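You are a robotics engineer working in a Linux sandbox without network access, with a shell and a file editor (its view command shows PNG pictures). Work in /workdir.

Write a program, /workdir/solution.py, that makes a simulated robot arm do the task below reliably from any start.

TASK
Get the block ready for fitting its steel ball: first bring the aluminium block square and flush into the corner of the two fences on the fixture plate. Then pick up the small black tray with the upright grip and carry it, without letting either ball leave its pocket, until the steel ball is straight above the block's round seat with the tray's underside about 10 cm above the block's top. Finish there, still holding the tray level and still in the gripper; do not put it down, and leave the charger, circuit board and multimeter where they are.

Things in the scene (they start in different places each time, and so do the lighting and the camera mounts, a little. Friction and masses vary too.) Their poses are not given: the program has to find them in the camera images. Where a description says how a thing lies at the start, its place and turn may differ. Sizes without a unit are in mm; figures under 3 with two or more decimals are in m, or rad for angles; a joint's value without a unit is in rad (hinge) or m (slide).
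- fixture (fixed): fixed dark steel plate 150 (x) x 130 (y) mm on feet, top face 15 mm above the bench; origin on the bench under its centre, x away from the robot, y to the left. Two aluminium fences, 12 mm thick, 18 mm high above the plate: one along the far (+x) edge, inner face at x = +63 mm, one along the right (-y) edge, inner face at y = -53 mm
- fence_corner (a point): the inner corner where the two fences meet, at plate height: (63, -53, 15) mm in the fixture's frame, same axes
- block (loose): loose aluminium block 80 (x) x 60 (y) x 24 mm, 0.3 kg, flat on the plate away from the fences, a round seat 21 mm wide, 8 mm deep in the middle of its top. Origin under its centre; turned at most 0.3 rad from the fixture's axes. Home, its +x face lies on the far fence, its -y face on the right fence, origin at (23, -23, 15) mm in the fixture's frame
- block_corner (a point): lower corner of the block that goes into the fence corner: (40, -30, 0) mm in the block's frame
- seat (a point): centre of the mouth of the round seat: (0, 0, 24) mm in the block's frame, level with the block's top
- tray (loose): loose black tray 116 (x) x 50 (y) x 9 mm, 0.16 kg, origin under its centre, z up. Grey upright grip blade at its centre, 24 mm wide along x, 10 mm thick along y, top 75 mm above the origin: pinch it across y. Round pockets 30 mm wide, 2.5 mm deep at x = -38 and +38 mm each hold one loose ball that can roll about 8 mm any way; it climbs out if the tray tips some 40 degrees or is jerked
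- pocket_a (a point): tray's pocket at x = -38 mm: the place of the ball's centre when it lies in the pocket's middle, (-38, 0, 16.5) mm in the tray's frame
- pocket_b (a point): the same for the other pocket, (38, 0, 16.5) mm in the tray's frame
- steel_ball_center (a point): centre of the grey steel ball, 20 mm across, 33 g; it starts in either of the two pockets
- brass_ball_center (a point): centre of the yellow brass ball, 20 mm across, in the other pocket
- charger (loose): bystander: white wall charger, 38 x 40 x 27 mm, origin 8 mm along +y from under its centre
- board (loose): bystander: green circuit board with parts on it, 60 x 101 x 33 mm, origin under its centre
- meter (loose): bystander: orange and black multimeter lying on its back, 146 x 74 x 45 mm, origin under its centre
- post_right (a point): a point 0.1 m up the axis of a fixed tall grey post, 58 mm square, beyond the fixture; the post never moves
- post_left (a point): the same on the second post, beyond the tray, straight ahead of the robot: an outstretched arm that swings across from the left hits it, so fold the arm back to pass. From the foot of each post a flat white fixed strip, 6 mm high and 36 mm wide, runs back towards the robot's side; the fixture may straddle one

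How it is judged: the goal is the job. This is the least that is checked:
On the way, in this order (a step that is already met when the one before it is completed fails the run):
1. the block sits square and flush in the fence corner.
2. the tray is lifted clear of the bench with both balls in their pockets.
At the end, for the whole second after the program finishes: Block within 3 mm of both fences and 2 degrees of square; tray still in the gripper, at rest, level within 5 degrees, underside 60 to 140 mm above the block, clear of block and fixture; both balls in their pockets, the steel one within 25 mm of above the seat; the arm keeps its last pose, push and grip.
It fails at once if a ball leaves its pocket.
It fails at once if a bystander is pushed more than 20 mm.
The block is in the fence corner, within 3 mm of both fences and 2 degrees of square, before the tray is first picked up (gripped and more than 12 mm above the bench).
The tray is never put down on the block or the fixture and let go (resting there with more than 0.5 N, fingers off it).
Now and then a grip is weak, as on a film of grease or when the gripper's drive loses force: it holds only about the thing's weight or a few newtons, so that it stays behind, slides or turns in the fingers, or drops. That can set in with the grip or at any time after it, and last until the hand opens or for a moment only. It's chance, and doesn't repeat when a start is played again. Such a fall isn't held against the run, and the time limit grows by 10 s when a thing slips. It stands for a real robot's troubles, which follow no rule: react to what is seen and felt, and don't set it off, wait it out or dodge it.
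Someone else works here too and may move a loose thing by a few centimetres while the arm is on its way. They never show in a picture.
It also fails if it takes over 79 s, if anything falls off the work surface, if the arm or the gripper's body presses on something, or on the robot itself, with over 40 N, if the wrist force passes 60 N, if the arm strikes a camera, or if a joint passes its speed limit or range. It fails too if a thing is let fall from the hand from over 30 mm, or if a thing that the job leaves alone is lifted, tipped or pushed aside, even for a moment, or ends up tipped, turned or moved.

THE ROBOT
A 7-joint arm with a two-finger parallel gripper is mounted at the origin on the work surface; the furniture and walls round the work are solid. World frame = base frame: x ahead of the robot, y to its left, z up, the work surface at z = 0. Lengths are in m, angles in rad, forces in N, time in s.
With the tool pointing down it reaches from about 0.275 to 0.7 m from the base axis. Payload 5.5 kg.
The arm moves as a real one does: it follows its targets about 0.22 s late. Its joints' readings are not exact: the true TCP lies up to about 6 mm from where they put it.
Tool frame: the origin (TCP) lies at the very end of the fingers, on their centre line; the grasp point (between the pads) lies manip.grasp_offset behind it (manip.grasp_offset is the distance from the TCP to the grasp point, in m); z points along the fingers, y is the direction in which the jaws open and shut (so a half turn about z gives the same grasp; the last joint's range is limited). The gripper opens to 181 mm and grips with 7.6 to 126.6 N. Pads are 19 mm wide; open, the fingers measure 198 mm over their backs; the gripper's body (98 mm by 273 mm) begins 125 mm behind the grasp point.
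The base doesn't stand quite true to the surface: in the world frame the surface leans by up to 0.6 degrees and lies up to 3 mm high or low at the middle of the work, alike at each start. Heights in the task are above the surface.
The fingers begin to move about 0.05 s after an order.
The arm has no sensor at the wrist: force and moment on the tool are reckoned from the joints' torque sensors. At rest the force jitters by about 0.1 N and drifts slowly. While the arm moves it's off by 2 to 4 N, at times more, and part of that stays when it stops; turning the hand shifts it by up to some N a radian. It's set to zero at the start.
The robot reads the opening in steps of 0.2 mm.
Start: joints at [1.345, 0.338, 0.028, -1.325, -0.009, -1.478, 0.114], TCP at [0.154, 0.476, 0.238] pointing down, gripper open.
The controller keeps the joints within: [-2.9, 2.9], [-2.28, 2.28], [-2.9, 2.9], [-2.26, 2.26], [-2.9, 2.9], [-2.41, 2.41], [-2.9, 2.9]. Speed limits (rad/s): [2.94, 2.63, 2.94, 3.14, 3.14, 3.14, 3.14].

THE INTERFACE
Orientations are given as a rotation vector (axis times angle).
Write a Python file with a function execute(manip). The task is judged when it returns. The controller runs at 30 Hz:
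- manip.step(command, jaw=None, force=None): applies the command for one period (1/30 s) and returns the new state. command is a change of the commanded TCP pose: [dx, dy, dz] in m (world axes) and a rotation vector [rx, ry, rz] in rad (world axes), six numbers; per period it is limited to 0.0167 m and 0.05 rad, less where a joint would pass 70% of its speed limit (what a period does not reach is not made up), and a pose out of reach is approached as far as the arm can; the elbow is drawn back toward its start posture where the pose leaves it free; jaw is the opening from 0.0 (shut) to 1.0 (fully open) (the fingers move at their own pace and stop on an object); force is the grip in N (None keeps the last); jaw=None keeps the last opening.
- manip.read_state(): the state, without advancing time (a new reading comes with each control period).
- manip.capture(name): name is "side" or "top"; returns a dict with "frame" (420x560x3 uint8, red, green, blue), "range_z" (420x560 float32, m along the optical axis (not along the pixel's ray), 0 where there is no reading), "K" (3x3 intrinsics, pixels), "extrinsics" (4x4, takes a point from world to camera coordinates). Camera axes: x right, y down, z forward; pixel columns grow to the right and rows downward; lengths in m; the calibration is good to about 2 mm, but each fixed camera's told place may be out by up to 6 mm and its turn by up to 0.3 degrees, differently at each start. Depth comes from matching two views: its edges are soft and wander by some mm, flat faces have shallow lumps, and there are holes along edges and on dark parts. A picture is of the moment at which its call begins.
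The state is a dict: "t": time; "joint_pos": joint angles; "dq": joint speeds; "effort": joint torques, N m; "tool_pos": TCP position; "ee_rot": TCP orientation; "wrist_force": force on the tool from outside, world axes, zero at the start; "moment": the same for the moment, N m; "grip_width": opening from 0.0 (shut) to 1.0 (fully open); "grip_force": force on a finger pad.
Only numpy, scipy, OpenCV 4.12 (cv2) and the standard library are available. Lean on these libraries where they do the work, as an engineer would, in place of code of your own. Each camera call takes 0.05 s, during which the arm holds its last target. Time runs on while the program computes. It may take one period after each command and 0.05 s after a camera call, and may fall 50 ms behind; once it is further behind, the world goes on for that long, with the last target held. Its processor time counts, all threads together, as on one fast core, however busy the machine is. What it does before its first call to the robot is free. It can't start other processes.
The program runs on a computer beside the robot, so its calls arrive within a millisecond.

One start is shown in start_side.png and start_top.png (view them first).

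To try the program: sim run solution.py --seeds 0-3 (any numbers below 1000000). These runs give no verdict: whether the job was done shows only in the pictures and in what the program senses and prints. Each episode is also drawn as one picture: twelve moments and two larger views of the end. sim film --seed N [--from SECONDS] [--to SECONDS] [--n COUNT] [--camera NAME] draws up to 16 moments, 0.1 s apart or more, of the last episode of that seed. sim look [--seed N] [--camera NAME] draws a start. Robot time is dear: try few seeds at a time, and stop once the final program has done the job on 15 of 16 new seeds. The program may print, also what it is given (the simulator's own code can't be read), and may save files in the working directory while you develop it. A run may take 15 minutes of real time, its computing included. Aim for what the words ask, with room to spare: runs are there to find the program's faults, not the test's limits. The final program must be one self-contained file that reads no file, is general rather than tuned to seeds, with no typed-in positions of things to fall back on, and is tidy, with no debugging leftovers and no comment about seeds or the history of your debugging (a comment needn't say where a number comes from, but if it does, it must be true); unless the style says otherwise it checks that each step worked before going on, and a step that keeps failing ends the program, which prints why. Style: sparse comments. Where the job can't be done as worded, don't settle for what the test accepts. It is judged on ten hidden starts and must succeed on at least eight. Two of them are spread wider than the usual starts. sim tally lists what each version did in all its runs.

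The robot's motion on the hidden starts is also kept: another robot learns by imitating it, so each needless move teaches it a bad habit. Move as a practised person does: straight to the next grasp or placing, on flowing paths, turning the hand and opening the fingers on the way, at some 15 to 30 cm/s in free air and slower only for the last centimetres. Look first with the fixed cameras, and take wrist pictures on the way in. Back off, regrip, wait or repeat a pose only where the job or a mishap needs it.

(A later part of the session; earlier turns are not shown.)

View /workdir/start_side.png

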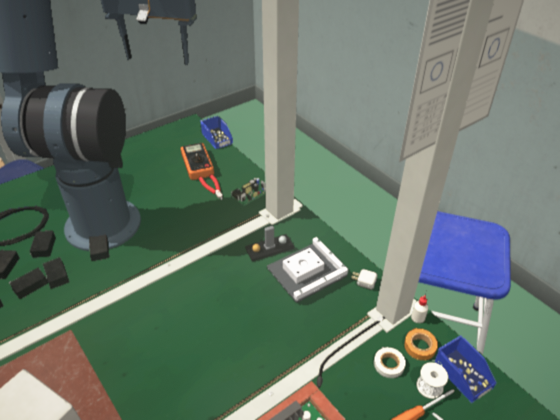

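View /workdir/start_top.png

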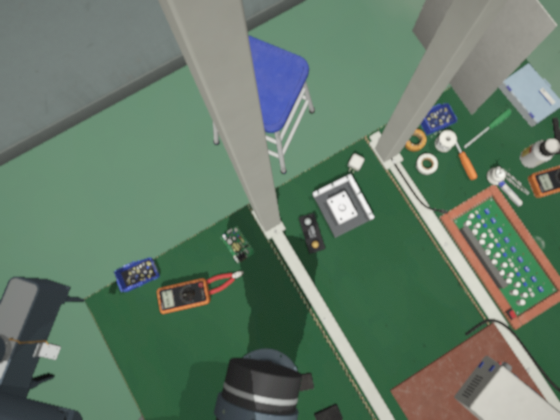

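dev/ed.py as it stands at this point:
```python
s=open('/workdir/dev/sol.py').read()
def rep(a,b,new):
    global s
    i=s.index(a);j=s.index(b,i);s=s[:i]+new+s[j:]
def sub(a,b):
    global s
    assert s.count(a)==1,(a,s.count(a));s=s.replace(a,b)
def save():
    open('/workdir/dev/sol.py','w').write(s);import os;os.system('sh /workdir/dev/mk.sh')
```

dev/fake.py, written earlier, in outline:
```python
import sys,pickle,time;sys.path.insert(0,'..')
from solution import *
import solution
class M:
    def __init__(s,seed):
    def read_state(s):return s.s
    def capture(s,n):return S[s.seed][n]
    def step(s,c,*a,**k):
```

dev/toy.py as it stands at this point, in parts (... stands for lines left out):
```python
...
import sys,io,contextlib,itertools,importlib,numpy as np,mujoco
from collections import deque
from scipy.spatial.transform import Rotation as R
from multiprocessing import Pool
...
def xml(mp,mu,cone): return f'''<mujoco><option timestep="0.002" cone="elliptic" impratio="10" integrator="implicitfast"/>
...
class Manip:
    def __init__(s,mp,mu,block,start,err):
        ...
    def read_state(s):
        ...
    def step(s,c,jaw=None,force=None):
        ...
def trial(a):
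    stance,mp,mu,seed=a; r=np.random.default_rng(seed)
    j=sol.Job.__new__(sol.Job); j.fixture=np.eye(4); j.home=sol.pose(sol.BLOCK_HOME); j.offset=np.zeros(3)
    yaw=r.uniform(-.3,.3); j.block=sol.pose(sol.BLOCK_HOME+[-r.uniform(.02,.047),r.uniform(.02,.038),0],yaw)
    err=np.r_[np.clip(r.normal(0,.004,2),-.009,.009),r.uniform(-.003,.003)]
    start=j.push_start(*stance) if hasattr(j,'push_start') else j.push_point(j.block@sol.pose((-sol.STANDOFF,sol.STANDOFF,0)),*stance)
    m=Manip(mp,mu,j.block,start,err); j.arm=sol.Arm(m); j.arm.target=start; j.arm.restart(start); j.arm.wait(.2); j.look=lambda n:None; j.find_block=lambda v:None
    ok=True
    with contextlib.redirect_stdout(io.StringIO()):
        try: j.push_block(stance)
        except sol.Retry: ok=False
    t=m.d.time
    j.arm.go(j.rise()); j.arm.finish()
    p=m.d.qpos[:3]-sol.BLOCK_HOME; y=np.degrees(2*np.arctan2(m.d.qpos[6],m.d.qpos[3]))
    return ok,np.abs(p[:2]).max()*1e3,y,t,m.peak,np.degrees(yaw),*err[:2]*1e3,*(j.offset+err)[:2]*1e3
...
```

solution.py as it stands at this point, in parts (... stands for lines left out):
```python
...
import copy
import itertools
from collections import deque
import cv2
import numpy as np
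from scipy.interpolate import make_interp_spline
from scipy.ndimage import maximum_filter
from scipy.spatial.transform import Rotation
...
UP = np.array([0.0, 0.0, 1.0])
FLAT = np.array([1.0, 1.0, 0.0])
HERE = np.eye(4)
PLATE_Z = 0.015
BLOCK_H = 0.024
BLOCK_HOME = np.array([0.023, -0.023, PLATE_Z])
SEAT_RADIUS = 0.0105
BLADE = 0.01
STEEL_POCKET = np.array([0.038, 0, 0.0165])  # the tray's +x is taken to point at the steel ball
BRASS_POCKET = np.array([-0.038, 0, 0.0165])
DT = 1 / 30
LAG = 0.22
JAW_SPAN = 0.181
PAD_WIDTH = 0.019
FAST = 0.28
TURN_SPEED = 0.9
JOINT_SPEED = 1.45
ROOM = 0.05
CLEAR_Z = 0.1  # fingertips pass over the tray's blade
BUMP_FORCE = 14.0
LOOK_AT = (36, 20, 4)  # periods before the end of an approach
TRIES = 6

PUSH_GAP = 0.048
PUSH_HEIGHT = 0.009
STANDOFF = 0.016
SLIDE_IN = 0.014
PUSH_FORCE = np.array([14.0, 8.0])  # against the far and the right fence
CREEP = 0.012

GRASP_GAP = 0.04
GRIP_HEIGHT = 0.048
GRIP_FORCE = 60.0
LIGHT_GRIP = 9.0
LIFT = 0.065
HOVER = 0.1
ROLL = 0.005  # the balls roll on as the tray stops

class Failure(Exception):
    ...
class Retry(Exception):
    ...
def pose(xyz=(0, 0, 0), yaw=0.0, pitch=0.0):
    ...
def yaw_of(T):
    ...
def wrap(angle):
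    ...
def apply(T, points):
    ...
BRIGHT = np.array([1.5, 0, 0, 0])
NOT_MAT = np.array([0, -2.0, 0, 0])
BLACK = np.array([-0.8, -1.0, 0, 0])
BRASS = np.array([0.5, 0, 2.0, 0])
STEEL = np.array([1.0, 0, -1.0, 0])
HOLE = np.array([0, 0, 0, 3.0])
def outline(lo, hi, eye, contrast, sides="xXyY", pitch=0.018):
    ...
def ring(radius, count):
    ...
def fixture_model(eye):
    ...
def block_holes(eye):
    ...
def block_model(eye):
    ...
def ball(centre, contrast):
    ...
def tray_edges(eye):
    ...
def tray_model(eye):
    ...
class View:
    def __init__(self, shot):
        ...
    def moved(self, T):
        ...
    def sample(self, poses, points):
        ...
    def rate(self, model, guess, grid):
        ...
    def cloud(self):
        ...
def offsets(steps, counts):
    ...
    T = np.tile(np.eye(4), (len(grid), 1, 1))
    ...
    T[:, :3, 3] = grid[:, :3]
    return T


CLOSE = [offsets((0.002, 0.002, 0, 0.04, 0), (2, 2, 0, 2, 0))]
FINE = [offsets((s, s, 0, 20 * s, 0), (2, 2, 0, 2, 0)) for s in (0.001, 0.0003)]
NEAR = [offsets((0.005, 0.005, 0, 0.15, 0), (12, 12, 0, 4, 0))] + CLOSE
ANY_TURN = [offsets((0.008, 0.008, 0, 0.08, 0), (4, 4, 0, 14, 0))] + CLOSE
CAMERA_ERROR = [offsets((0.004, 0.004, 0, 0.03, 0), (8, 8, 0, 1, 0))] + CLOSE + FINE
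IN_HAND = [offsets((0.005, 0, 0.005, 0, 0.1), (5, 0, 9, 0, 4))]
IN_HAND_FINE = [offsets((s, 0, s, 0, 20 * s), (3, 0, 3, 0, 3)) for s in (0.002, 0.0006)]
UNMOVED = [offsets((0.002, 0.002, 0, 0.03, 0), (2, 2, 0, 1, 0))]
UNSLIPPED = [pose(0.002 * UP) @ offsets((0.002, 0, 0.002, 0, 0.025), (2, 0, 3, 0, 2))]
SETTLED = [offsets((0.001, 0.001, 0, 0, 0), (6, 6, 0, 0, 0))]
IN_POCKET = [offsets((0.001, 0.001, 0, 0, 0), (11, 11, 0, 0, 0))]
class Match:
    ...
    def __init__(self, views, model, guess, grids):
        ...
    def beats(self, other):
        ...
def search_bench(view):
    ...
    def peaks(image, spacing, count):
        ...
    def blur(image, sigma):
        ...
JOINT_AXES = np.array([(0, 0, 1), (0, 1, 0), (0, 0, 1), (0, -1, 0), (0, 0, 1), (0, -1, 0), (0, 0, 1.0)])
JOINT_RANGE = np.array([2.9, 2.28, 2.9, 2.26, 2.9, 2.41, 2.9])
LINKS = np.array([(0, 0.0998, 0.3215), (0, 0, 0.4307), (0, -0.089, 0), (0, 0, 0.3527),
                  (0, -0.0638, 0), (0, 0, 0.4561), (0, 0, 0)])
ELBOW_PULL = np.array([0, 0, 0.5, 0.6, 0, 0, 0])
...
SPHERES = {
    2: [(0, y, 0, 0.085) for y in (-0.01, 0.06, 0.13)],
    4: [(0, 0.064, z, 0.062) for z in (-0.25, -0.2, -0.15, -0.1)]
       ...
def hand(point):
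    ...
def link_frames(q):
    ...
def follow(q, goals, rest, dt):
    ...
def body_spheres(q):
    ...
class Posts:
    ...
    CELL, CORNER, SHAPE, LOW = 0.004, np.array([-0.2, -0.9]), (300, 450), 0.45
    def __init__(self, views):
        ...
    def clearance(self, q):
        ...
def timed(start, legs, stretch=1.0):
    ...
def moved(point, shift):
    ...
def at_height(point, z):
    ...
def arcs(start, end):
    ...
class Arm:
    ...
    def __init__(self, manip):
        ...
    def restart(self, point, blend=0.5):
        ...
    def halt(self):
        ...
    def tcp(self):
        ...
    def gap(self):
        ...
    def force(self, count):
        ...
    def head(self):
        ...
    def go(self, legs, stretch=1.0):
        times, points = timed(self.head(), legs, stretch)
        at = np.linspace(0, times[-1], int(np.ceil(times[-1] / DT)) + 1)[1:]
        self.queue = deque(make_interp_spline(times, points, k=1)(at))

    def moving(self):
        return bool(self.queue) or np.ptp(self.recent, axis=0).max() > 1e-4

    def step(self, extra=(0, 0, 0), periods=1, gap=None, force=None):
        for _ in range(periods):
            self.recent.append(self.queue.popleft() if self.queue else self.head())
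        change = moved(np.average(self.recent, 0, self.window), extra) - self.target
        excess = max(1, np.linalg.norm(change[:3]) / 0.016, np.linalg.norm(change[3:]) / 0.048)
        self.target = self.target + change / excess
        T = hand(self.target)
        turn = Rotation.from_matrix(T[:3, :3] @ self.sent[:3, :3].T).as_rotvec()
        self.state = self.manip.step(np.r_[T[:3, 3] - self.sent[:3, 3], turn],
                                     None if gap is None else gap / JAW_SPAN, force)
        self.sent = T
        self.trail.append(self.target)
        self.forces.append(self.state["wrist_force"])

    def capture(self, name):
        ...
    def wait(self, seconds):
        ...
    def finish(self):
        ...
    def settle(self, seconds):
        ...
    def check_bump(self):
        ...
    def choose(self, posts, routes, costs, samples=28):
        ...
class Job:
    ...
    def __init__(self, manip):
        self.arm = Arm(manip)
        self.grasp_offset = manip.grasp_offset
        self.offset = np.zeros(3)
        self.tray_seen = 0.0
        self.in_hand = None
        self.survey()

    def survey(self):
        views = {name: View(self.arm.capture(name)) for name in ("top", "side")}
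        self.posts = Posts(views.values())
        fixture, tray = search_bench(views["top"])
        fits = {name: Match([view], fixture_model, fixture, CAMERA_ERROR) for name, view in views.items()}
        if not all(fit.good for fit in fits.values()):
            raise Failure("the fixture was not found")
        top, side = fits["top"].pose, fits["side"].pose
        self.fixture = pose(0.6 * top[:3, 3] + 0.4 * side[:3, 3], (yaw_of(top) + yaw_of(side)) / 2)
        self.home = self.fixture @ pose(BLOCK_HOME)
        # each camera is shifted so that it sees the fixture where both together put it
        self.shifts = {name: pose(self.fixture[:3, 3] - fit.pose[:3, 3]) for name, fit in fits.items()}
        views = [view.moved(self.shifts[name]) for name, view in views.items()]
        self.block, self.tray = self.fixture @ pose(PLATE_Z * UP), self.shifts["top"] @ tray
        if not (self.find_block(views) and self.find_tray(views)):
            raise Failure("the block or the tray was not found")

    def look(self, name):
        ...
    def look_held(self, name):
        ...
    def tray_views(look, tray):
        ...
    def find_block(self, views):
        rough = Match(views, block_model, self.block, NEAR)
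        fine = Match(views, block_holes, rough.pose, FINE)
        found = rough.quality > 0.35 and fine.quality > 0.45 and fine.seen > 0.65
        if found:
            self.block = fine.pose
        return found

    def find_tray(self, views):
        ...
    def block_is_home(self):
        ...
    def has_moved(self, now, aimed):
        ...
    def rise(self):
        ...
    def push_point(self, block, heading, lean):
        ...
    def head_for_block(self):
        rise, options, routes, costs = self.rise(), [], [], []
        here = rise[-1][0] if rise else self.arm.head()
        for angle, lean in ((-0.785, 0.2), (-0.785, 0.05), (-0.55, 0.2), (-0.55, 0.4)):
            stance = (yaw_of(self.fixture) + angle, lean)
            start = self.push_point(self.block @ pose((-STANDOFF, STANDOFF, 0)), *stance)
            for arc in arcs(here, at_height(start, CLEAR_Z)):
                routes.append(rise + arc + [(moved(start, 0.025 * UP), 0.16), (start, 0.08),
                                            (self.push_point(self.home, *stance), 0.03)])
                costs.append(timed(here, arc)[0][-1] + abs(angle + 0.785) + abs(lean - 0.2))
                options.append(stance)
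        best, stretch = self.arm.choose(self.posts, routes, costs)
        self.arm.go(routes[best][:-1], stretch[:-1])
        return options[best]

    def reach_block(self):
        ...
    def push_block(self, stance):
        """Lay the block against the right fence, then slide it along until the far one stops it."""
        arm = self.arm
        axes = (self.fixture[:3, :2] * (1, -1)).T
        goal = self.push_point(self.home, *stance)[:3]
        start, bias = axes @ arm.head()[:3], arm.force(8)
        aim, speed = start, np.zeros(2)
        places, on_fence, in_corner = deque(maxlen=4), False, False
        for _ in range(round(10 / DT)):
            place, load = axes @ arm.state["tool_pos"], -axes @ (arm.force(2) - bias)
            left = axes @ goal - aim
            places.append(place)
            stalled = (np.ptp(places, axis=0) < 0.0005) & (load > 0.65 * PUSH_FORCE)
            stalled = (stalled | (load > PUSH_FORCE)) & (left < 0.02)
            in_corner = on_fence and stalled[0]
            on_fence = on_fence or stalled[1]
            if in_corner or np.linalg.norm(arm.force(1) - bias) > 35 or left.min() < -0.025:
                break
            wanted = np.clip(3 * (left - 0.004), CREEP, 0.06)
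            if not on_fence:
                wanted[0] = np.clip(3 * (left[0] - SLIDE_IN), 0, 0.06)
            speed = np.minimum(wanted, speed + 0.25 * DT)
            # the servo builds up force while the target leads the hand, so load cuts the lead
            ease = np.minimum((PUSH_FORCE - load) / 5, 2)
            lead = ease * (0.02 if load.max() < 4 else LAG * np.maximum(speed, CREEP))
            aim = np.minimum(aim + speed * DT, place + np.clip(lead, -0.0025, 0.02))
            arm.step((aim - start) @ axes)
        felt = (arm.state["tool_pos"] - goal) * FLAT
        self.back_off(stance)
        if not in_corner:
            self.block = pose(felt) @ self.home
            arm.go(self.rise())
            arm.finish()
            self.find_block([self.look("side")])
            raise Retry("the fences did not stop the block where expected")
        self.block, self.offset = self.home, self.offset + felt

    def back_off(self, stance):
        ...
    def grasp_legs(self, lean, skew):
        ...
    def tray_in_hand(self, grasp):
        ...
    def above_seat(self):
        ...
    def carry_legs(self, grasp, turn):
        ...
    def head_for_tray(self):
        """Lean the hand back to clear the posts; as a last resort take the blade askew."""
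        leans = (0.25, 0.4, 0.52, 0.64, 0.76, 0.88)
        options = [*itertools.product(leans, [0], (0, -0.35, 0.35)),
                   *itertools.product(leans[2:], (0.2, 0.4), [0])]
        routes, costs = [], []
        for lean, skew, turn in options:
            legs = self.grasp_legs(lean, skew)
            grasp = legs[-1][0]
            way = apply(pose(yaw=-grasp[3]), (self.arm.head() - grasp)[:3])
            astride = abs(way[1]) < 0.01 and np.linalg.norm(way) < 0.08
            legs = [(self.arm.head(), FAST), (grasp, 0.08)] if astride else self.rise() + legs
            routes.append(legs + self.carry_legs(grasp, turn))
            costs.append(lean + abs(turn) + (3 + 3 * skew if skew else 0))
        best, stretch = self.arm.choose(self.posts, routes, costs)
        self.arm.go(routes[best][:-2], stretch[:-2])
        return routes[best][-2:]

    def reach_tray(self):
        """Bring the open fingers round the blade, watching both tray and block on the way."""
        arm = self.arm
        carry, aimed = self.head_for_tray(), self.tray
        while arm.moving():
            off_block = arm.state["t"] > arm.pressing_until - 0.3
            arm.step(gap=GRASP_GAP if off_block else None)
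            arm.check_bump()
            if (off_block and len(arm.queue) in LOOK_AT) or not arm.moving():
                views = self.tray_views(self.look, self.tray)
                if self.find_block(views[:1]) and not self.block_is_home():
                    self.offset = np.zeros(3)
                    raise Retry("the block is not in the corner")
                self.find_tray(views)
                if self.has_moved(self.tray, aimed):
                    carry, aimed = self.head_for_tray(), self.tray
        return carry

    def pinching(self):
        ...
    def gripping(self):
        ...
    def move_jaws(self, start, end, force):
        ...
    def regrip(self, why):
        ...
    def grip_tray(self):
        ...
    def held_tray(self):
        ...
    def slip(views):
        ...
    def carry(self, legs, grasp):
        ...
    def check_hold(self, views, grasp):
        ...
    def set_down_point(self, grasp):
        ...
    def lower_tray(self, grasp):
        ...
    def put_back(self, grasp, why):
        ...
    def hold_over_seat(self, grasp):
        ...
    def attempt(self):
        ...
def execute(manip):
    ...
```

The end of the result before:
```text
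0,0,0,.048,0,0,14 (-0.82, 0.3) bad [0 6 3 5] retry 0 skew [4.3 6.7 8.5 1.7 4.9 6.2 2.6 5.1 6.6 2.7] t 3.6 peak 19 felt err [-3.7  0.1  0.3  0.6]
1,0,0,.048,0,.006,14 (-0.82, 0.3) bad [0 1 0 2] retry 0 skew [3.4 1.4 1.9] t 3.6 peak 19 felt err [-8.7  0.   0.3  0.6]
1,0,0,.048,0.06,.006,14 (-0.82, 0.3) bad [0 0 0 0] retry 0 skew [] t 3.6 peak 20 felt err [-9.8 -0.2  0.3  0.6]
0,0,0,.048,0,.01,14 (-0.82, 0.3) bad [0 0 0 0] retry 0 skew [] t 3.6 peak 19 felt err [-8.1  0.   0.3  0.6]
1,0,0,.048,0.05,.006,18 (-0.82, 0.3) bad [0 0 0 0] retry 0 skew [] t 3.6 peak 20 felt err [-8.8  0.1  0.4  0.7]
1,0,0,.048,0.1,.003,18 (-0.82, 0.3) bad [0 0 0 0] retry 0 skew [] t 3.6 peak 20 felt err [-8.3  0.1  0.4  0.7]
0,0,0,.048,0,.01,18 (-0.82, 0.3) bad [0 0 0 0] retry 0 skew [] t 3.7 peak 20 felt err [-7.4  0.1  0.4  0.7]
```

```bash
cd /workdir/dev; python3 - <<'E'
from ed import *
sub("""PUSH_HEIGHT = 0.009
STANDOFF = 0.016
""","""PUSH_HEIGHT = 0.0095
STANDOFF = np.array([-0.024, 0.016, 0])  # left finger first: the other way the block can jam askew
STANCES = ((-0.82, 0.2), (-0.82, 0.4), (-0.82, 0.55), (-0.7, 0.55))  # heading from the block's x, lean
""")
sub("""ANY_TURN = [""","""ON_PLATE = [pose((-0.044, 0.04, 0)) @ offsets((0.004, 0.004, 0, 0.09, 0), (11, 10, 0, 6, 0))] + CLOSE
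ANY_TURN = [""")
sub("def step(self, extra=(0, 0, 0), periods=1","def step(self, extra=0, periods=1")
sub("moved(np.average(self.recent, 0, self.window), extra) - self.target","np.average(self.recent, 0, self.window) + extra - self.target")
sub("rough = Match(views, block_model, self.block, NEAR)","rough = Match(views, block_model, self.home, ON_PLATE)")
sub("""        if found:
            self.block = fine.pose
""","""        if found:
            self.block, self.block_seen = fine.pose, True
""")
sub("""        self.tray_seen = 0.0
        self.in_hand = None
""","""        self.block = self.in_hand = None
        self.block_seen, self.tray_seen = False, 0.0
""")
sub("        self.block, self.tray = self.fixture @ pose(PLATE_Z * UP), self.shifts[\"top\"] @ tray\n","        self.tray = self.shifts[\"top\"] @ tray\n")
sub("np.linalg.norm((fine.pose-self.block)[:3,3])*1e3)","0 if self.block is None else np.linalg.norm((fine.pose-self.block)[:3,3])*1e3)")
rep("        for angle, lean in ((-0.785","        best, stretch = self.arm.choose(self.posts, routes, costs)\n        self.arm.go(routes[best][:-1]",
"""        for rank, (angle, lean) in enumerate(STANCES):
            stance = (yaw_of(self.fixture) + angle, lean)
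            start = self.push_point(self.block @ pose(STANDOFF), yaw_of(self.block) + angle, lean)
            for arc in arcs(here, at_height(start, CLEAR_Z)):
                routes.append(rise + arc + [(moved(start, 0.025 * UP), 0.16), (start, 0.08),
                                            (self.push_point(self.home, *stance), 0.03)])
                costs.append(timed(here, arc)[0][-1] + 0.25 * rank ** 2)
                options.append(stance)
""")
sub('''"""Lay the block against the right fence, then slide it along until the far one stops it."""''',
    '''"""Turn the block square onto the right fence, then slide it along until the far one stops it."""''')
sub("""        aim, speed = start, np.zeros(2)
""","""        aim, speed, turned = start, np.zeros(2), 0.0
        turn, touch = stance[0] - arm.head()[3], max((axes @ goal - start)[1] - STANDOFF[1], 0.01)
""")
sub("""            arm.step((aim - start) @ axes)
""","""            turned = max(turned, np.interp(left[1], (0.005, touch), (1, 0)))
            arm.step(np.r_[(aim - start) @ axes, turned * turn, 0])
""")
sub("self.block, self.offset = self.home, self.offset + felt","self.block, self.block_seen, self.offset = self.home, False, self.offset + felt")
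sub("""                    carry, aimed = self.head_for_tray(), self.tray
        return carry
""","""                    carry, aimed = self.head_for_tray(), self.tray
        if not self.block_seen:
            raise Failure("the block is not to be seen on the plate")
        return carry
""")
save()
s=open('toy.py').read()
s=s.replace("start=j.push_start(*stance) if hasattr(j,'push_start') else j.push_point(j.block@sol.pose((-sol.STANDOFF,sol.STANDOFF,0)),*stance)","start=j.push_point(j.block@sol.pose(sol.STANDOFF),stance[0]+yaw,stance[1])")
open('toy.py','w').write(s)
E
python3 toy.py sol "sol.STANCES"; cat t7.py
```

```bash
cd /workdir/dev; cat > t11.py <<'E'
from fake import *
solution.print=lambda *a:None
from multiprocessing import Pool
def f(seed):
    m=M(seed);j=Job(m)
    V=[View(S[seed][n]).moved(j.shifts[n]) for n in ('top','side')];o=[]
    for vs in (V,V[1:]):
        t=time.process_time();r=Match(vs,block_model,j.home,ON_PLATE);h=Match(vs,block_holes,r.pose,FINE);t=time.process_time()-t
        o+=[r.quality,h.quality,h.seen,np.linalg.norm((h.pose-j.block)[:3,3])*1e3,t*1e3]
    # tallest thing near the fingers' start
    c=np.vstack([v.cloud() for v in V]); T=hand(j.push_point(j.block@pose(STANDOFF),yaw_of(j.block)-.82,0))
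    p=apply(np.linalg.inv(T),c); f_=apply(np.linalg.inv(j.fixture),c)
    off=((f_[:,0]<-.085)|(f_[:,1]>.075))&(c[:,2]>.014)&(c[:,2]<.1)
    d=np.hypot(np.maximum(abs(p[off,0])-.0095,0),np.maximum(abs(p[off,1])-.033,0))
    return o+[np.sort(d)[15]*1e3]
o=np.array(Pool(4).map(f,sorted(S)))
print(np.percentile(o,[0,2,10,50,100],axis=0))
E
python3 t11.py; python3 fake.py > f.txt; awk '{print $(NF-5),$(NF-4)}' f.txt| sort | uniq -c; sort -k5,5n f.txt | head -5; sort -k7,7nr f.txt | head -3;  sort -k9,9n f.txt | head -3; sort -k3,3nr f.txt | head -3;  sort -k16,16n f.txt | head -4; grep -v push f.txt
```

```text
None (-0.82, 0.2) bad [0 0 0 0] retry 0 skew [] t 3.6 peak 20 felt err [-9.9 -0.2  0.3  0.6]
None (-0.82, 0.4) bad [0 1 0 1] retry 0 skew [1.1 1.4] t 3.6 peak 18 felt err [-9.7 -0.2  0.3  0.6]
None (-0.82, 0.55) bad [0 1 0 0] retry 0 skew [1.1] t 3.6 peak 18 felt err [-9.4 -0.   0.3  0.6]
None (-0.7, 0.55) bad [0 2 3 4] retry 1 skew [ 1.3  4.4  4.1  2.3  3.3 15.8  1.1  5.7  2. ] t 3.6 peak 44 felt err [-9.2 -2.   0.2  0.6]
from fake import *
solution.print=lambda *a:None
R=[]
for s in sorted(S):
    j=Job(M(s));V=[View(S[s][n]).moved(j.shifts[n]) for n in('top','side')]
    b=Match(V,block_model,j.block,NEAR);t=Match(V,tray_model,j.tray,NEAR)
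    R.append([Match([V[0]],fixture_model,j.fixture,FINE).quality,Match([V[1]],fixture_model,j.fixture,FINE).quality,b.quality,Match(V,block_holes,b.pose,FINE).quality,t.quality,Match(V[1:],tray_model,j.tray,NEAR).quality,Match(V[:1],tray_model,j.tray,NEAR).quality, np.linalg.norm(search_bench(V[1])[1][:3,3]-j.tray[:3,3])])
print(np.percentile(R,[0,2,10,50,100],axis=0))
```

```text
     91 -0.82 0.20
     12 -0.82 0.40
      1 route passes
89 ['T 6.4 cl  -9 v 0.32 lim 0.32 q6 -0.67'] no route passes clear of the posts
13 T 6.9 cl  14 v 0.35 lim 0.30 q6 -0.68 | T 3.2 cl  44 v 0.48 lim 0.32 q6 -0.61 | T 2.1 cl  50 v 0.17 lim 0.36 q6 -0.77 push -0.82 0.20 lean 0.76 turn 0.00
2 T 6.5 cl  23 v 0.40 lim 0.25 q6 -0.67 | T 2.4 cl  48 v 0.45 lim 0.29 q6 -0.60 | T 2.2 cl  45 v 0.18 lim 0.29 q6 -0.60 push -0.82 0.20 lean 0.40 turn 0.00
98 T 6.6 cl  23 v 0.40 lim 0.24 q6 -0.62 | T 3.8 cl  11 v 0.48 lim 0.14 q6 -0.50 | T 2.4 cl  37 v 0.14 lim 0.18 q6 -0.84 push -0.82 0.20 lean 0.88 turn 0.00
55 T 6.6 cl  25 v 0.47 lim 0.23 q6 -0.77 | T 2.7 cl  18 v 0.46 lim 0.31 q6 -0.78 | T 2.6 cl  26 v 0.16 lim 0.31 q6 -0.78 push -0.82 0.20 lean 0.40 turn -0.35
10 T 6.7 cl  49 v 1.65 lim 0.15 q6 -0.86 | T 2.2 cl  53 v 0.19 lim 0.14 q6 -1.61 | T 2.3 cl  53 v 0.17 lim 0.14 q6 -1.90 push -0.82 0.40 lean 0.40 turn 0.00
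1 T 6.6 cl  54 v 0.50 lim 0.16 q6 -0.65 | T 3.1 cl  45 v 0.47 lim 0.29 q6 -0.64 | T 2.8 cl  45 v 0.15 lim 0.35 q6 -0.80 push -0.82 0.20 lean 0.76 turn 0.00
19 T 6.8 cl  49 v 0.50 lim 0.23 q6 -0.65 | T 2.8 cl  47 v 0.22 lim 0.37 q6 -0.65 | T 2.6 cl  47 v 0.09 lim 0.83 q6 -0.99 push -0.82 0.20 lean 0.25 turn 0.00
10 T 6.7 cl  49 v 1.65 lim 0.15 q6 -0.86 | T 2.2 cl  53 v 0.19 lim 0.14 q6 -1.61 | T 2.3 cl  53 v 0.17 lim 0.14 q6 -1.90 push -0.82 0.40 lean 0.40 turn 0.00
1 T 6.6 cl  54 v 0.50 lim 0.16 q6 -0.65 | T 3.1 cl  45 v 0.47 lim 0.29 q6 -0.64 | T 2.8 cl  45 v 0.15 lim 0.35 q6 -0.80 push -0.82 0.20 lean 0.76 turn 0.00
11 T 6.6 cl  52 v 0.38 lim 0.18 q6 -0.53 | T 3.8 cl  45 v 0.48 lim 0.12 q6 -0.48 | T 2.4 cl  45 v 0.13 lim 0.18 q6 -0.81 push -0.82 0.20 lean 0.88 turn 0.00
45 T 7.2 cl  61 v 0.44 lim 0.29 q6 -0.79 | T 3.0 cl  44 v 0.24 lim 0.45 q6 -0.80 | T 3.0 cl  44 v 0.20 lim 0.45 q6 -0.87 push -0.82 0.20 lean 0.25 turn 0.00
81 T 7.2 cl  59 v 0.42 lim 0.28 q6 -0.57 | T 2.8 cl  59 v 0.34 lim 0.60 q6 -0.57 | T 2.3 cl  46 v 0.22 lim 0.63 q6 -0.92 push -0.82 0.40 lean 0.52 turn 0.00
101 T 7.1 cl  43 v 0.42 lim 0.27 q6 -0.78 | T 2.8 cl  43 v 0.46 lim 0.44 q6 -0.76 | T 2.9 cl  48 v 0.20 lim 0.46 q6 -0.86 push -0.82 0.20 lean 0.76 turn 0.00
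89 ['T 6.4 cl  -9 v 0.32 lim 0.32 q6 -0.67'] no route passes clear of the posts
98 T 6.6 cl  23 v 0.40 lim 0.24 q6 -0.62 | T 3.8 cl  11 v 0.48 lim 0.14 q6 -0.50 | T 2.4 cl  37 v 0.14 lim 0.18 q6 -0.84 push -0.82 0.20 lean 0.88 turn 0.00
55 T 6.6 cl  25 v 0.47 lim 0.23 q6 -0.77 | T 2.7 cl  18 v 0.46 lim 0.31 q6 -0.78 | T 2.6 cl  26 v 0.16 lim 0.31 q6 -0.78 push -0.82 0.20 lean 0.40 turn -0.35
107 T 6.7 cl  43 v 0.46 lim 0.26 q6 -0.85 | T 2.6 cl  21 v 0.47 lim 0.11 q6 -0.52 | T 2.8 cl  21 v 0.18 lim 0.11 q6 -0.52 push -0.82 0.20 lean 0.64 turn 0.00
89 ['T 6.4 cl  -9 v 0.32 lim 0.32 q6 -0.67'] no route passes clear of the posts
multiprocessing.pool.RemoteTraceback: 
"""
Traceback (most recent call last):
  File "/workdir/dev/t11.py", line 15, in f
    return o+[np.sort(d)[15]*1e3]
              ~~~~~~~~~~^^^^
IndexError: index 15 is out of bounds for axis 0 with size 0
"""

The above exception was the direct cause of the following exception:

Traceback (most recent call last):
  File "/workdir/dev/t11.py", line 16, in <module>
    o=np.array(Pool(4).map(f,sorted(S)))
               ~~~~~~~~~~~^^^^^^^^^^^^^
IndexError: index 15 is out of bounds for axis 0 with size 0
```

```bash
cd /workdir/dev; cat > t11.py <<'E'
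from fake import *
solution.print=lambda *a:None
from multiprocessing import Pool
def f(seed):
    m=M(seed);j=Job(m)
    V=[View(S[seed][n]).moved(j.shifts[n]) for n in ('top','side')];o=[]
    for vs in (V,V[1:]):
        t=time.process_time();r=Match(vs,block_model,j.home,ON_PLATE);h=Match(vs,block_holes,r.pose,FINE);t=time.process_time()-t
        o+=[r.quality,h.quality,h.seen,np.linalg.norm((h.pose-j.block)[:3,3])*1e3,t*1e3]
    x,y=np.mgrid[-.15:.1:.002,-.1:.15:.002]; p=apply(j.fixture,np.c_[x.ravel(),y.ravel(),0*x.ravel()+.01])
    uv=apply(np.linalg.inv(V[0].to_world),p)@S[seed]['top']['K'].T; uv=(uv[:,:2]/uv[:,2:]).astype(np.float32).reshape(*x.shape,2)
    return o,cv2.remap(S[seed]['top']['frame'][...,::-1].copy(),uv,None,1)[::-1,::-1]
r=Pool(4).map(f,sorted(S));o=np.array([a for a,b in r]);im=[b for a,b in r]
print(np.percentile(o,[0,2,10,50,100],axis=0))
cv2.imwrite('a.png',np.vstack([np.hstack(im[k:k+13]) for k in range(0,104,13)]))
E
python3 t11.py
cat > t12.py <<'E'
from fake import *
solution.print=lambda *a:None
for seed in map(int,sys.argv[1:]):
    m=M(seed);j=Job(m);j.posts=P;a=j.arm
    g=j.reach_block();n=len(m.Q);a.go([(j.push_point(j.home,*g),.03)]);a.finish()
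    Q=np.array(m.Q);c=P.clearance(Q);i=c.argmin();v=abs(np.diff(Q,axis=0)).max(1)/DT
    C,R=body_spheres(Q[i:i+1])
    print(seed,'n',n,len(Q),'min at',i,c[i],'vmax',v.argmax(),v.max(),'fix',j.fixture[:2,3],yaw_of(j.fixture),'blk',yaw_of(j.block)-yaw_of(j.fixture));print((c[::6]*1e3).round().astype(int));print(Q[::15]); print(Q[v.argmax()-2:v.argmax()+3])
E
python3 t12.py 89 13 10
```

View /workdir/dev/a.png

```text
[[  0.466   0.549   2.      0.    145.334   0.567   0.714   1.      0.     78.73 ]
 [  0.481   0.597   2.      0.    255.672   0.61    0.831   1.      0.     99.619]
 [  0.516   0.616   2.      0.    285.518   0.664   0.876   1.      0.101 132.157]
 [  0.57    0.658   2.      0.    325.845   0.731   0.929   1.      0.424 161.051]
 [  0.679   0.714   2.      0.    426.388   0.856   0.974   1.      1.05  225.789]]
89 n 103 193 min at 82 -0.009350888550281523 vmax 67 0.9263324589189459 fix [ 0.547 -0.25 ] 0.34299999999999997 blk 0.08999999999999997
[290 281 246 205 169 137 112  96  85  86  85  77  48  -2  -4   9  14  14  12  12   7   8   7   5   3   4   1   0  -2  -4  -2  -2  -2]
[[ 1.345  0.338  0.028 -1.327 -0.009 -1.477  0.114]
 [ 1.332  0.218 -0.078 -1.532  0.017 -1.391  0.174]
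 [ 1.261  0.058 -0.237 -1.786  0.012 -1.291  0.241]
 [ 1.092 -0.018 -0.405 -1.924 -0.013 -1.209  0.208]
 [ 0.784  0.081 -0.573 -1.924  0.048 -1.094  0.002]
 [ 0.339  0.285 -0.578 -1.819  0.2   -0.985 -0.218]
 [ 0.03   0.468 -0.5   -1.686  0.299 -0.869 -0.222]
 [-0.049  0.555 -0.421 -1.752  0.343 -0.698 -0.248]
 [-0.071  0.581 -0.391 -1.739  0.333 -0.68  -0.223]
 [-0.085  0.599 -0.371 -1.701  0.312 -0.694 -0.18 ]
 [-0.099  0.618 -0.351 -1.662  0.29  -0.709 -0.137]
 [-0.114  0.636 -0.331 -1.622  0.268 -0.725 -0.095]
 [-0.128  0.655 -0.311 -1.581  0.245 -0.742 -0.053]]
[[ 0.638  0.149 -0.596 -1.896  0.099 -1.054 -0.09 ]
 [ 0.608  0.163 -0.598 -1.89   0.11  -1.047 -0.107]
 [ 0.577  0.177 -0.598 -1.883  0.121 -1.039 -0.123]
 [ 0.546  0.19  -0.598 -1.876  0.131 -1.032 -0.139]
 [ 0.515  0.204 -0.597 -1.868  0.142 -1.025 -0.153]]
13 n 106 208 min at 79 0.013777088254690172 vmax 68 1.031800028829577 fix [ 0.54  -0.295] 0.4219999999999999 blk -0.302
[290 281 244 201 162 128  99  80  70  72  86  96  57  19  18  26  21  18  18  19  21  21  23  24  25  26  30  32  34  36  39  42  46  50  50]
[[ 1.345  0.338  0.028 -1.327 -0.009 -1.477  0.114]
 [ 1.339  0.211 -0.077 -1.535  0.016 -1.396  0.181]
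 [ 1.281  0.031 -0.234 -1.795  0.006 -1.311  0.268]
 [ 1.128 -0.074 -0.401 -1.941 -0.035 -1.251  0.271]
 [ 0.848  0.013 -0.609 -1.941  0.004 -1.149  0.091]
 [ 0.366  0.256 -0.645 -1.825  0.183 -1.037 -0.148]
 [ 0.055  0.473 -0.581 -1.676  0.295 -0.918 -0.039]
 [-0.012  0.592 -0.51  -1.717  0.339 -0.724  0.039]
 [-0.06   0.612 -0.451 -1.727  0.327 -0.679  0.016]
 [-0.11   0.613 -0.4   -1.697  0.296 -0.69  -0.016]
 [-0.158  0.618 -0.35  -1.666  0.269 -0.704 -0.05 ]
 [-0.203  0.625 -0.303 -1.631  0.243 -0.72  -0.086]
 [-0.246  0.634 -0.258 -1.595  0.219 -0.738 -0.124]
 [-0.286  0.646 -0.215 -1.556  0.197 -0.759 -0.162]]
[[ 0.667  0.11  -0.658 -1.903  0.075 -1.099 -0.03 ]
 [ 0.633  0.127 -0.66  -1.895  0.088 -1.091 -0.049]
 [ 0.599  0.144 -0.662 -1.887  0.101 -1.084 -0.067]
 [ 0.564  0.161 -0.662 -1.879  0.114 -1.077 -0.083]
 [ 0.53   0.177 -0.661 -1.87   0.127 -1.07  -0.098]]
10 n 117 200 min at 60 0.04930535093678107 vmax 68 4.848398059149702 fix [ 0.518 -0.387] 0.381 blk 0.20599999999999996
[290 280 243 198 158 123  94  71  56  53  49  55  72  97 104 112 142 177 202 202 202 201 199 197 193 189 186 182 174 167 160 153 149 145]
[[ 1.345  0.338  0.028 -1.327 -0.009 -1.477  0.114]
 [ 1.342  0.183 -0.084 -1.574  0.011 -1.349  0.135]
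 [ 1.302 -0.046 -0.24  -1.883 -0.029 -1.208  0.173]
 [ 1.18  -0.223 -0.399 -2.069 -0.115 -1.124  0.153]
 [ 1.04  -0.234 -0.682 -2.102 -0.151 -1.009 -0.024]
 [ 1.511 -0.203 -1.374 -2.045 -0.223 -0.867  0.014]
 [ 1.622 -0.442 -1.582 -1.976 -0.574 -0.873  0.279]
 [ 1.67  -0.665 -1.687 -1.85  -0.882 -0.923  0.486]
 [ 1.661 -0.857 -1.656 -1.909 -1.145 -0.953  0.639]
 [ 1.661 -0.975 -1.561 -1.9   -1.264 -1.084  0.727]
 [ 1.685 -1.075 -1.473 -1.878 -1.354 -1.221  0.803]
 [ 1.722 -1.167 -1.395 -1.855 -1.436 -1.35   0.867]
 [ 1.769 -1.252 -1.325 -1.83  -1.515 -1.471  0.92 ]
 [ 1.812 -1.331 -1.258 -1.808 -1.588 -1.58   0.951]]
[[ 1.066 -0.131 -0.916 -2.059 -0.067 -0.927 -0.18 ]
 [ 1.097 -0.095 -0.987 -2.046 -0.028 -0.909 -0.223]
 [ 1.176 -0.045 -1.103 -2.031  0.028 -0.889 -0.272]
 [ 1.338 -0.064 -1.224 -2.036 -0.012 -0.878 -0.198]
 [ 1.396 -0.1   -1.261 -2.041 -0.067 -0.877 -0.135]]
```

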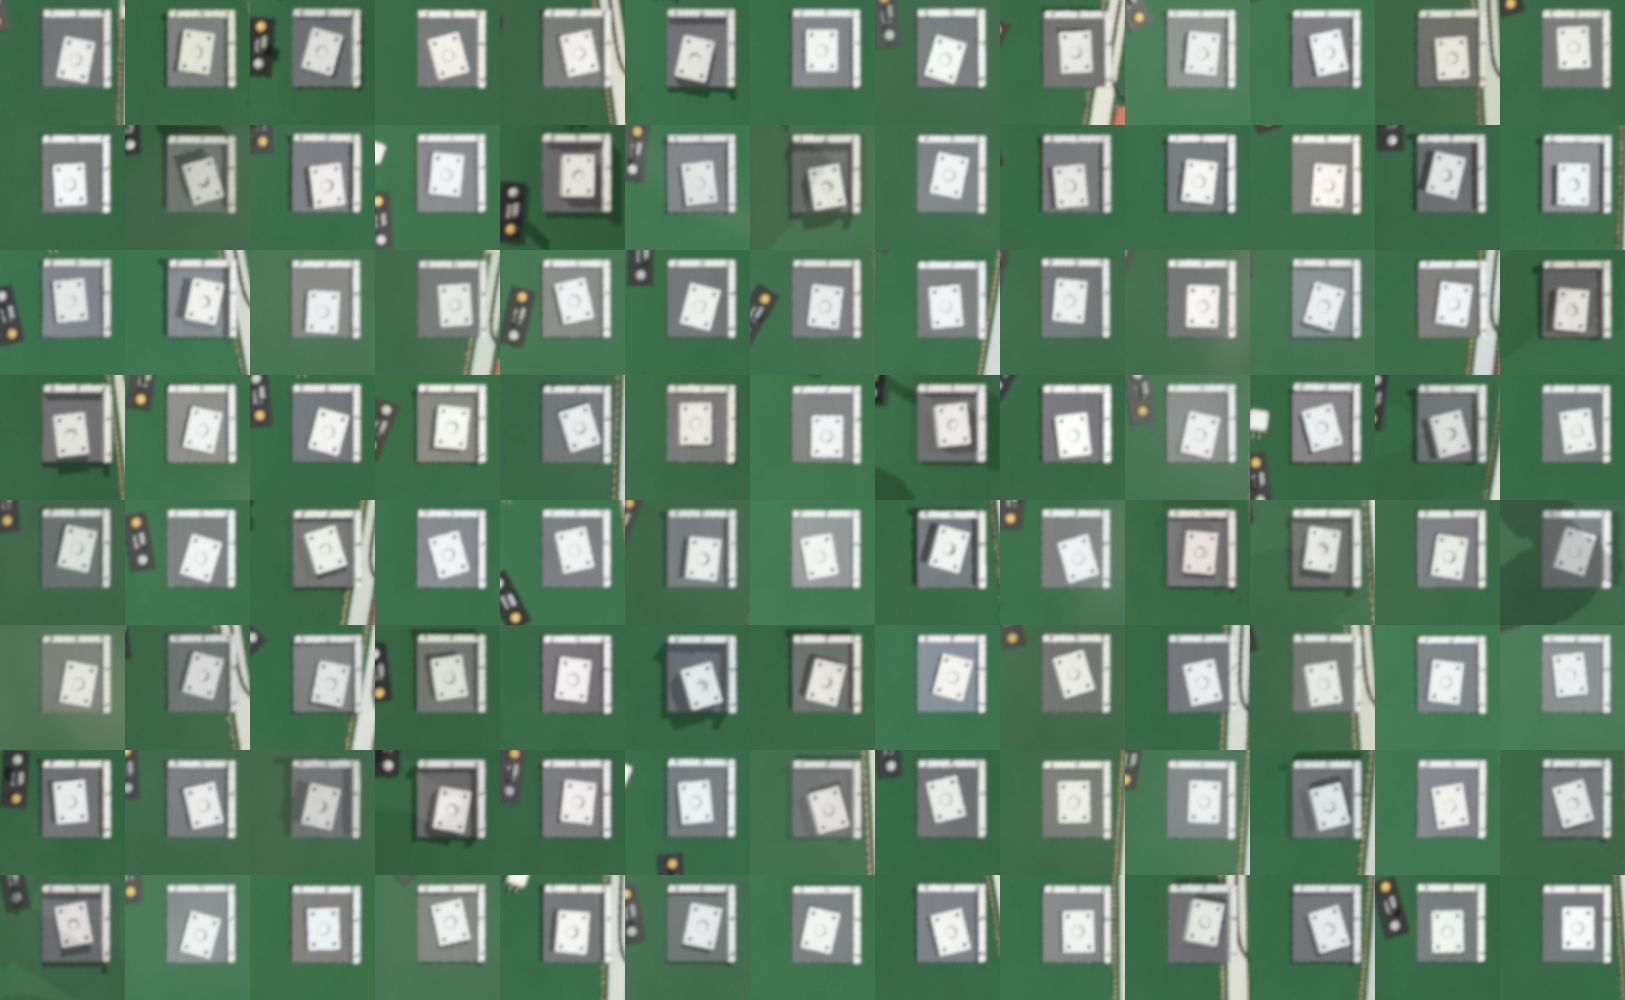

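```bash
cd /workdir/dev; export OMP_NUM_THREADS=1 OPENBLAS_NUM_THREADS=1; python3 t11.py
python3 - <<'E'
s=open('sol.py').read()
s=s.replace("CREEP = 0.012\n","CREEP = 0.012\nimport os\nSTANDOFF[0],PUSH_GAP,MARG,WIDEN=eval(os.environ['V'])\n")
s=s.replace("arm.step(np.r_[(aim - start) @ axes, turned * turn, 0])","wide = min(1, wide + DT / 1.0) if on_fence else 0\n            arm.step(np.r_[(aim - start) @ axes, turned * turn, 0], gap=PUSH_GAP+WIDEN*wide)")
open('solv.py','w').write(s)
s=open('toy.py').read()
s=s.replace("stance[0]+yaw,","stance[0]+yaw+getattr(sol,'MARG',0),").replace("range(80)","range(40)")
open('toy.py','w').write(s)
E
for V in "-.024,.048,0,0" "-.019,.048,0,0" "-.019,.048,0.1,0" "-.019,.052,0.1,0" "-.024,.052,0,0" "-.019,.048,0,.006"; do V=$V python3 toy.py solv "[(-.68,.3),(-.55,.3)]"; done
```

```bash
cd /workdir/dev; export OMP_NUM_THREADS=1 OPENBLAS_NUM_THREADS=1; cat > t13.py <<'E'
from fake import *
solution.print=lambda *a:None
from multiprocessing import Pool
ST=[(a,l) for a in (-.82,-.68,-.55) for l in (.05,.2,.3,.4,.55)]
def f(seed):
    o=[]
    m=M(seed);j=Job(m);j.posts=P;a=j.arm
    j.reach_block();a.finish();q0=m.s['joint_pos'][None];Q=np.array(m.Q)
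    for ang,l in ST:
        r=1
        for T in (j.push_point(j.block@pose(STANDOFF),yaw_of(j.block)+ang,l),j.push_point(j.home,yaw_of(j.fixture)+ang,l)):
            q=q0
            for _ in range(5): q=follow(q,hand(T)[None],st['joint_pos'],0)
            r=min(r,P.clearance(q)[0],.5*(-q[0,5]-.3))
        o.append(r*1e3)
    return np.r_[seed,o,np.hypot(Q[:,1],abs(Q[:,2])-np.pi/2).min()*100]
o=np.array(Pool(4).map(f,sorted(S)))
print(ST);print(o[o[:,[2,4]].max(1)<42].round().astype(int)); print(np.sort(o[:,-1]).round())
E
python3 t13.py
```

```text
[[ 0.466  0.549  2.     0.    27.683  0.567  0.714  1.     0.    13.522]
 [ 0.481  0.597  2.     0.    34.236  0.61   0.831  1.     0.    14.576]
 [ 0.516  0.616  2.     0.    37.952  0.664  0.876  1.     0.101 18.947]
 [ 0.57   0.658  2.     0.    40.558  0.731  0.929  1.     0.424 20.342]
 [ 0.679  0.714  2.     0.    51.519  0.856  0.974  1.     1.05  26.083]]
-.024,.048,0,0 (-0.68, 0.3) bad [0 2 1 4] retry 1 skew [ 1.6  5.   4.3 16.3  1.7  4.6  1.5] t 3.5 peak 44 felt err [-9.  -2.8  0.2  0.6]
-.024,.048,0,0 (-0.55, 0.3) bad [ 6 19  5 11] retry 2 skew [4.5 6.8 4.4 3.4 3.  3.6 5.4 1.3 5.9 2.4] t 3.5 peak 37 felt err [-20.4  -4.3   0.2   0.5]
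-.019,.048,0,0 (-0.68, 0.3) bad [2 4 6 5] retry 0 skew [5.9 7.8 2.9 4.  9.1 1.8 2.4 1.9 8.1 4.3] t 3.5 peak 21 felt err [-6.5 -1.9  0.3  0.6]
-.019,.048,0,0 (-0.55, 0.3) bad [14 25 15 18] retry 0 skew [8.6 1.4 9.2 5.3 5.7 5.6 5.6 5.1 3.2 3.6] t 3.4 peak 41 felt err [-15.1  -2.2  -0.    0.6]
-.019,.048,0.1,0 (-0.68, 0.3) bad [1 2 2 5] retry 0 skew [ 3.3  1.4  6.7  4.9  1.6 15.3  1.5  1.   6.2  2.4] t 3.5 peak 35 felt err [-8.8 -2.2  0.2  0.6]
-.019,.048,0.1,0 (-0.55, 0.3) bad [ 6 17  5 11] retry 2 skew [5.7 7.4 3.4 3.  2.9 1.8 5.5 1.2 7.2 1.8] t 3.4 peak 41 felt err [-8.6 -2.8  0.2  0.5]
-.019,.052,0.1,0 (-0.68, 0.3) bad [1 2 2 2] retry 0 skew [3.5 1.8 4.9 5.  1.5 5.  3.2] t 3.5 peak 21 felt err [-9.7 -2.6  0.2  0.6]
-.019,.052,0.1,0 (-0.55, 0.3) bad [12 17  8 12] retry 1 skew [4.5 3.5 7.2 4.  4.1 2.6 3.3 1.7 2.5 2. ] t 3.5 peak 37 felt err [-9.7 -2.4  0.2  0.6]
-.024,.052,0,0 (-0.68, 0.3) bad [1 2 2 3] retry 0 skew [3.2 3.4 3.9 1.2 4.3 1.7 4.4 1.3] t 3.5 peak 20 felt err [-10.2  -2.7   0.2   0.6]
-.024,.052,0,0 (-0.55, 0.3) bad [13 15 10 14] retry 2 skew [4.4 3.3 6.9 5.  3.9 1.6 3.9 1.8 2.4 2.1] t 3.5 peak 39 felt err [-9.7 -3.4  0.1  0.6]
-.019,.048,0,.006 (-0.68, 0.3) bad [0 2 2 4] retry 0 skew [1.2 7.8 2.2 1.9 3.2 1.5 5.1 3.1] t 3.6 peak 21 felt err [-6.8 -1.3  2.1  2.5]
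-.019,.048,0,.006 (-0.55, 0.3) bad [12 15  6 12] retry 0 skew [6.3 1.5 7.2 2.2 2.9 2.8 2.2 1.7 1.6 1.5] t 3.6 peak 39 felt err [-14.8  -0.8   1.7   2.1]
```

```text
[(-0.82, 0.05), (-0.82, 0.2), (-0.82, 0.3), (-0.82, 0.4), (-0.82, 0.55), (-0.68, 0.05), (-0.68, 0.2), (-0.68, 0.3), (-0.68, 0.4), (-0.68, 0.55), (-0.55, 0.05), (-0.55, 0.2), (-0.55, 0.3), (-0.55, 0.4), (-0.55, 0.55)]
[[   2   39   25   23   -2 -158   44   41   43   -6 -173   46   56   66    2 -167   85]
 [  13   34   17   15    2 -154   36   35   38   -2 -168   38   51   57    6 -161   92]
 [  22   18   14   23   35  -95   29   34   46   59  -51   26   50   69   70    1   78]
 [  33   12   39   59   36 -122   18   48   67   50  -98   28   54   74   73  -55   85]
 [  47   35   32   37    1 -164   44   50   59   12 -150   49   66   77   35 -104   86]
 [  55   17   21   14   12  -56   26   39   38   48  -26   33   55   62   79   19   82]
 [  58   27   26   29  -24 -188   32   44   52  -22 -193   44   59   67   -6 -190   77]
 [  59   37   40   50  -39 -205   45   57   58  -35 -211   52   71   67  -17 -229   81]
 [  72    9   35   55   38 -120   15   44   63   46 -109   26   51   71   64  -79   81]
 [  89    6   -2   -6   -5 -153   15   18   16   23 -118   24   34   39   48  -66   99]
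 [  98   26   23   27  -27 -189   32   42   49  -27 -198   40   55   65  -13 -197   85]
 [ 108   26   25   34  -24 -202   34   43   54    5 -115   42   58   70   41  -62   91]]
[28. 76. 76. 77. 77. 78. 78. 78. 79. 79. 79. 79. 80. 80. 80. 80. 80. 80. 80. 80. 81. 81. 81. 81. 81. 81. 81. 81. 81. 81. 81. 82. 82. 82. 82. 82. 82. 82. 82. 82. 82. 82. 82. 82. 82. 82. 82. 83. 83. 83. 83. 83. 83. 83.
 83. 83. 83. 84. 84. 84. 84. 84. 84. 84. 84. 84. 84. 85. 85. 85. 85. 85. 85. 85. 85. 85. 86. 86. 86. 86. 86. 86. 86. 86. 86. 86. 86. 86. 86. 87. 87. 87. 88. 88. 89. 89. 90. 90. 90. 90. 91. 92. 92. 99.]
```

```bash
cd /workdir/dev; export OMP_NUM_THREADS=1 OPENBLAS_NUM_THREADS=1; cat > t14.py <<'E'
from fake import *
solution.print=lambda *a:None
from multiprocessing import Pool
def sv(q):
    frames = link_frames(q);R, p = frames[-1]
    axes = np.stack([f[0] @ a for f, a in zip(frames, JOINT_AXES)], 1)
    origins = np.stack([0 * p] + [f[1] for f in frames[:-1]], 1)
    J = np.concatenate([np.cross(axes, p[:, None] - origins), axes], 2).transpose(0, 2, 1)
    return np.linalg.svd(J,compute_uv=False)[:,-1]
F=solution.follow
def f(seed):
    m=M(seed);j=Job(m);j.posts=P;a=j.arm;rec=[]
    def fo(*x):
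        r=F(*x);rec.append(r);return r
    solution.follow=fo;C=a.choose;B=[]
    def ch(*x):
        r=C(*x);B.append(r[0]);return r
    a.choose=ch
    j.reach_block();a.finish();Q=np.array(m.Q);Qp=np.array(rec)[:,B[0]]
    if seed==10 : print(np.c_[Qp,sv(Qp)]);print(np.c_[Q,sv(Q)][40:90:2])
    return seed,B[0]%9,sv(Q).min(),sv(Qp).min(),abs(Q[-1]-Qp[-2]).max()
o=np.array(Pool(4).map(f,sorted(S)))
print(o[np.argsort(o[:,2])][:25]); print(np.bincount(o[:,1].astype(int)))
E
python3 t14.py
```

```text
[[ 1.345  0.338  0.028 -1.327 -0.009 -1.477  0.114  0.18 ]
 [ 1.344  0.209 -0.067 -1.536  0.01  -1.368  0.131  0.197]
 [ 1.337  0.091 -0.152 -1.709  0.005 -1.284  0.151  0.195]
 [ 1.316 -0.021 -0.23  -1.854 -0.021 -1.22   0.171  0.175]
 [ 1.274 -0.124 -0.305 -1.969 -0.061 -1.172  0.18   0.152]
 [ 1.211 -0.208 -0.387 -2.053 -0.107 -1.134  0.166  0.132]
 [ 1.134 -0.258 -0.493 -2.101 -0.149 -1.092  0.116  0.112]
 [ 1.069 -0.253 -0.644 -2.108 -0.165 -1.031  0.023  0.088]
 [ 1.08  -0.163 -0.893 -2.069 -0.108 -0.937 -0.129  0.046]
 [ 1.398 -0.239 -1.206 -2.07  -0.293 -0.871  0.073  0.065]
 [ 1.536 -0.334 -1.414 -2.033 -0.408 -0.888  0.16   0.107]
 [ 1.588 -0.441 -1.521 -1.991 -0.566 -0.892  0.272  0.14 ]
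 [ 1.623 -0.549 -1.599 -1.929 -0.719 -0.912  0.375  0.166]
 [ 1.652 -0.658 -1.653 -1.85  -0.866 -0.944  0.471  0.176]
 [ 1.661 -0.692 -1.665 -1.823 -0.909 -0.957  0.498  0.176]
 [ 1.658 -0.759 -1.657 -1.863 -1.008 -0.951  0.56   0.172]
 [ 1.658 -0.817 -1.653 -1.891 -1.089 -0.953  0.607  0.169]
 [ 1.652 -0.851 -1.638 -1.9   -1.129 -0.969  0.626  0.171]
 [ 1.642 -0.918 -1.612 -1.914 -1.203 -1.003  0.657  0.174]
 [ 1.643 -0.927 -1.603 -1.912 -1.212 -1.016  0.665  0.176]
 [ 1.648 -0.98  -1.553 -1.902 -1.262 -1.086  0.71   0.185]
 [ 1.659 -1.03  -1.508 -1.892 -1.308 -1.155  0.751  0.194]
 [ 1.673 -1.079 -1.465 -1.881 -1.352 -1.223  0.788  0.201]
 [ 1.691 -1.126 -1.426 -1.871 -1.394 -1.288  0.821  0.208]
 [ 1.711 -1.171 -1.388 -1.859 -1.434 -1.351  0.852  0.213]
 [ 1.734 -1.214 -1.353 -1.847 -1.473 -1.412  0.881  0.217]
 [ 1.759 -1.256 -1.319 -1.835 -1.512 -1.471  0.907  0.22 ]
 [ 1.785 -1.295 -1.287 -1.821 -1.551 -1.528  0.93   0.222]
 [ 1.812 -1.333 -1.256 -1.807 -1.59  -1.583  0.951  0.222]]
[[ 1.23  -0.175 -0.34  -2.022 -0.085 -1.15   0.173  0.141]
 [ 1.21  -0.196 -0.363 -2.043 -0.097 -1.14   0.167  0.136]
 [ 1.19  -0.215 -0.387 -2.061 -0.109 -1.129  0.158  0.131]
 [ 1.169 -0.231 -0.412 -2.076 -0.12  -1.119  0.147  0.126]
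 [ 1.147 -0.244 -0.44  -2.089 -0.131 -1.108  0.132  0.121]
 [ 1.126 -0.254 -0.471 -2.099 -0.141 -1.095  0.115  0.116]
 [ 1.105 -0.259 -0.505 -2.105 -0.149 -1.082  0.094  0.11 ]
 [ 1.085 -0.261 -0.542 -2.109 -0.154 -1.067  0.07   0.104]
 [ 1.067 -0.258 -0.583 -2.11  -0.158 -1.05   0.043  0.097]
 [ 1.052 -0.249 -0.63  -2.108 -0.157 -1.031  0.012  0.09 ]
 [ 1.04  -0.234 -0.682 -2.102 -0.151 -1.009 -0.024  0.081]
 [ 1.035 -0.212 -0.743 -2.092 -0.137 -0.985 -0.065  0.07 ]
 [ 1.04  -0.18  -0.817 -2.079 -0.112 -0.958 -0.115  0.057]
 [ 1.066 -0.131 -0.916 -2.059 -0.067 -0.927 -0.18   0.039]
 [ 1.176 -0.045 -1.103 -2.031  0.028 -0.889 -0.272  0.011]
 [ 1.396 -0.1   -1.261 -2.041 -0.067 -0.877 -0.135  0.04 ]
 [ 1.456 -0.146 -1.312 -2.046 -0.137 -0.872 -0.063  0.056]
 [ 1.495 -0.185 -1.355 -2.046 -0.196 -0.869 -0.009  0.069]
 [ 1.524 -0.221 -1.392 -2.044 -0.25  -0.866  0.037  0.081]
 [ 1.546 -0.255 -1.426 -2.04  -0.3   -0.864  0.077  0.092]
 [ 1.564 -0.287 -1.457 -2.033 -0.349 -0.864  0.115  0.102]
 [ 1.579 -0.319 -1.485 -2.025 -0.396 -0.864  0.15   0.111]
 [ 1.592 -0.35  -1.512 -2.015 -0.442 -0.864  0.184  0.121]
 [ 1.603 -0.381 -1.537 -2.004 -0.487 -0.866  0.216  0.129]
 [ 1.613 -0.411 -1.561 -1.991 -0.531 -0.869  0.248  0.138]]
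[[ 10.      0.      0.011   0.046   0.498]
 [  1.      0.      0.06    0.064   0.169]
 [ 22.      5.      0.065   0.062   0.178]
 [ 23.      1.      0.066   0.061   0.144]
 [ 19.      3.      0.067   0.063   0.26 ]
 [ 58.      5.      0.067   0.06    0.188]
 [ 86.      2.      0.069   0.07    0.194]
 [ 41.      0.      0.07    0.066   0.143]
 [ 40.      0.      0.071   0.072   0.168]
 [ 25.      3.      0.071   0.066   0.399]
 [ 38.      0.      0.071   0.066   0.164]
 [ 83.      2.      0.071   0.073   0.228]
 [ 88.      0.      0.072   0.071   0.131]
 [ 12.      0.      0.072   0.073   0.162]
 [ 21.      0.      0.074   0.073   0.305]
 [ 27.      0.      0.074   0.074   0.283]
 [ 91.      0.      0.074   0.072   0.358]
 [102.      6.      0.074   0.079   0.15 ]
 [109.      3.      0.075   0.072   0.157]
 [ 82.      3.      0.076   0.072   0.137]
 [ 87.      3.      0.076   0.075   0.143]
 [103.      3.      0.076   0.071   0.171]
 [ 52.      6.      0.076   0.077   0.223]
 [ 63.      6.      0.077   0.074   0.151]
 [ 29.      3.      0.077   0.075   0.126]]
[12  8 24 35 11  3  9  2]
```

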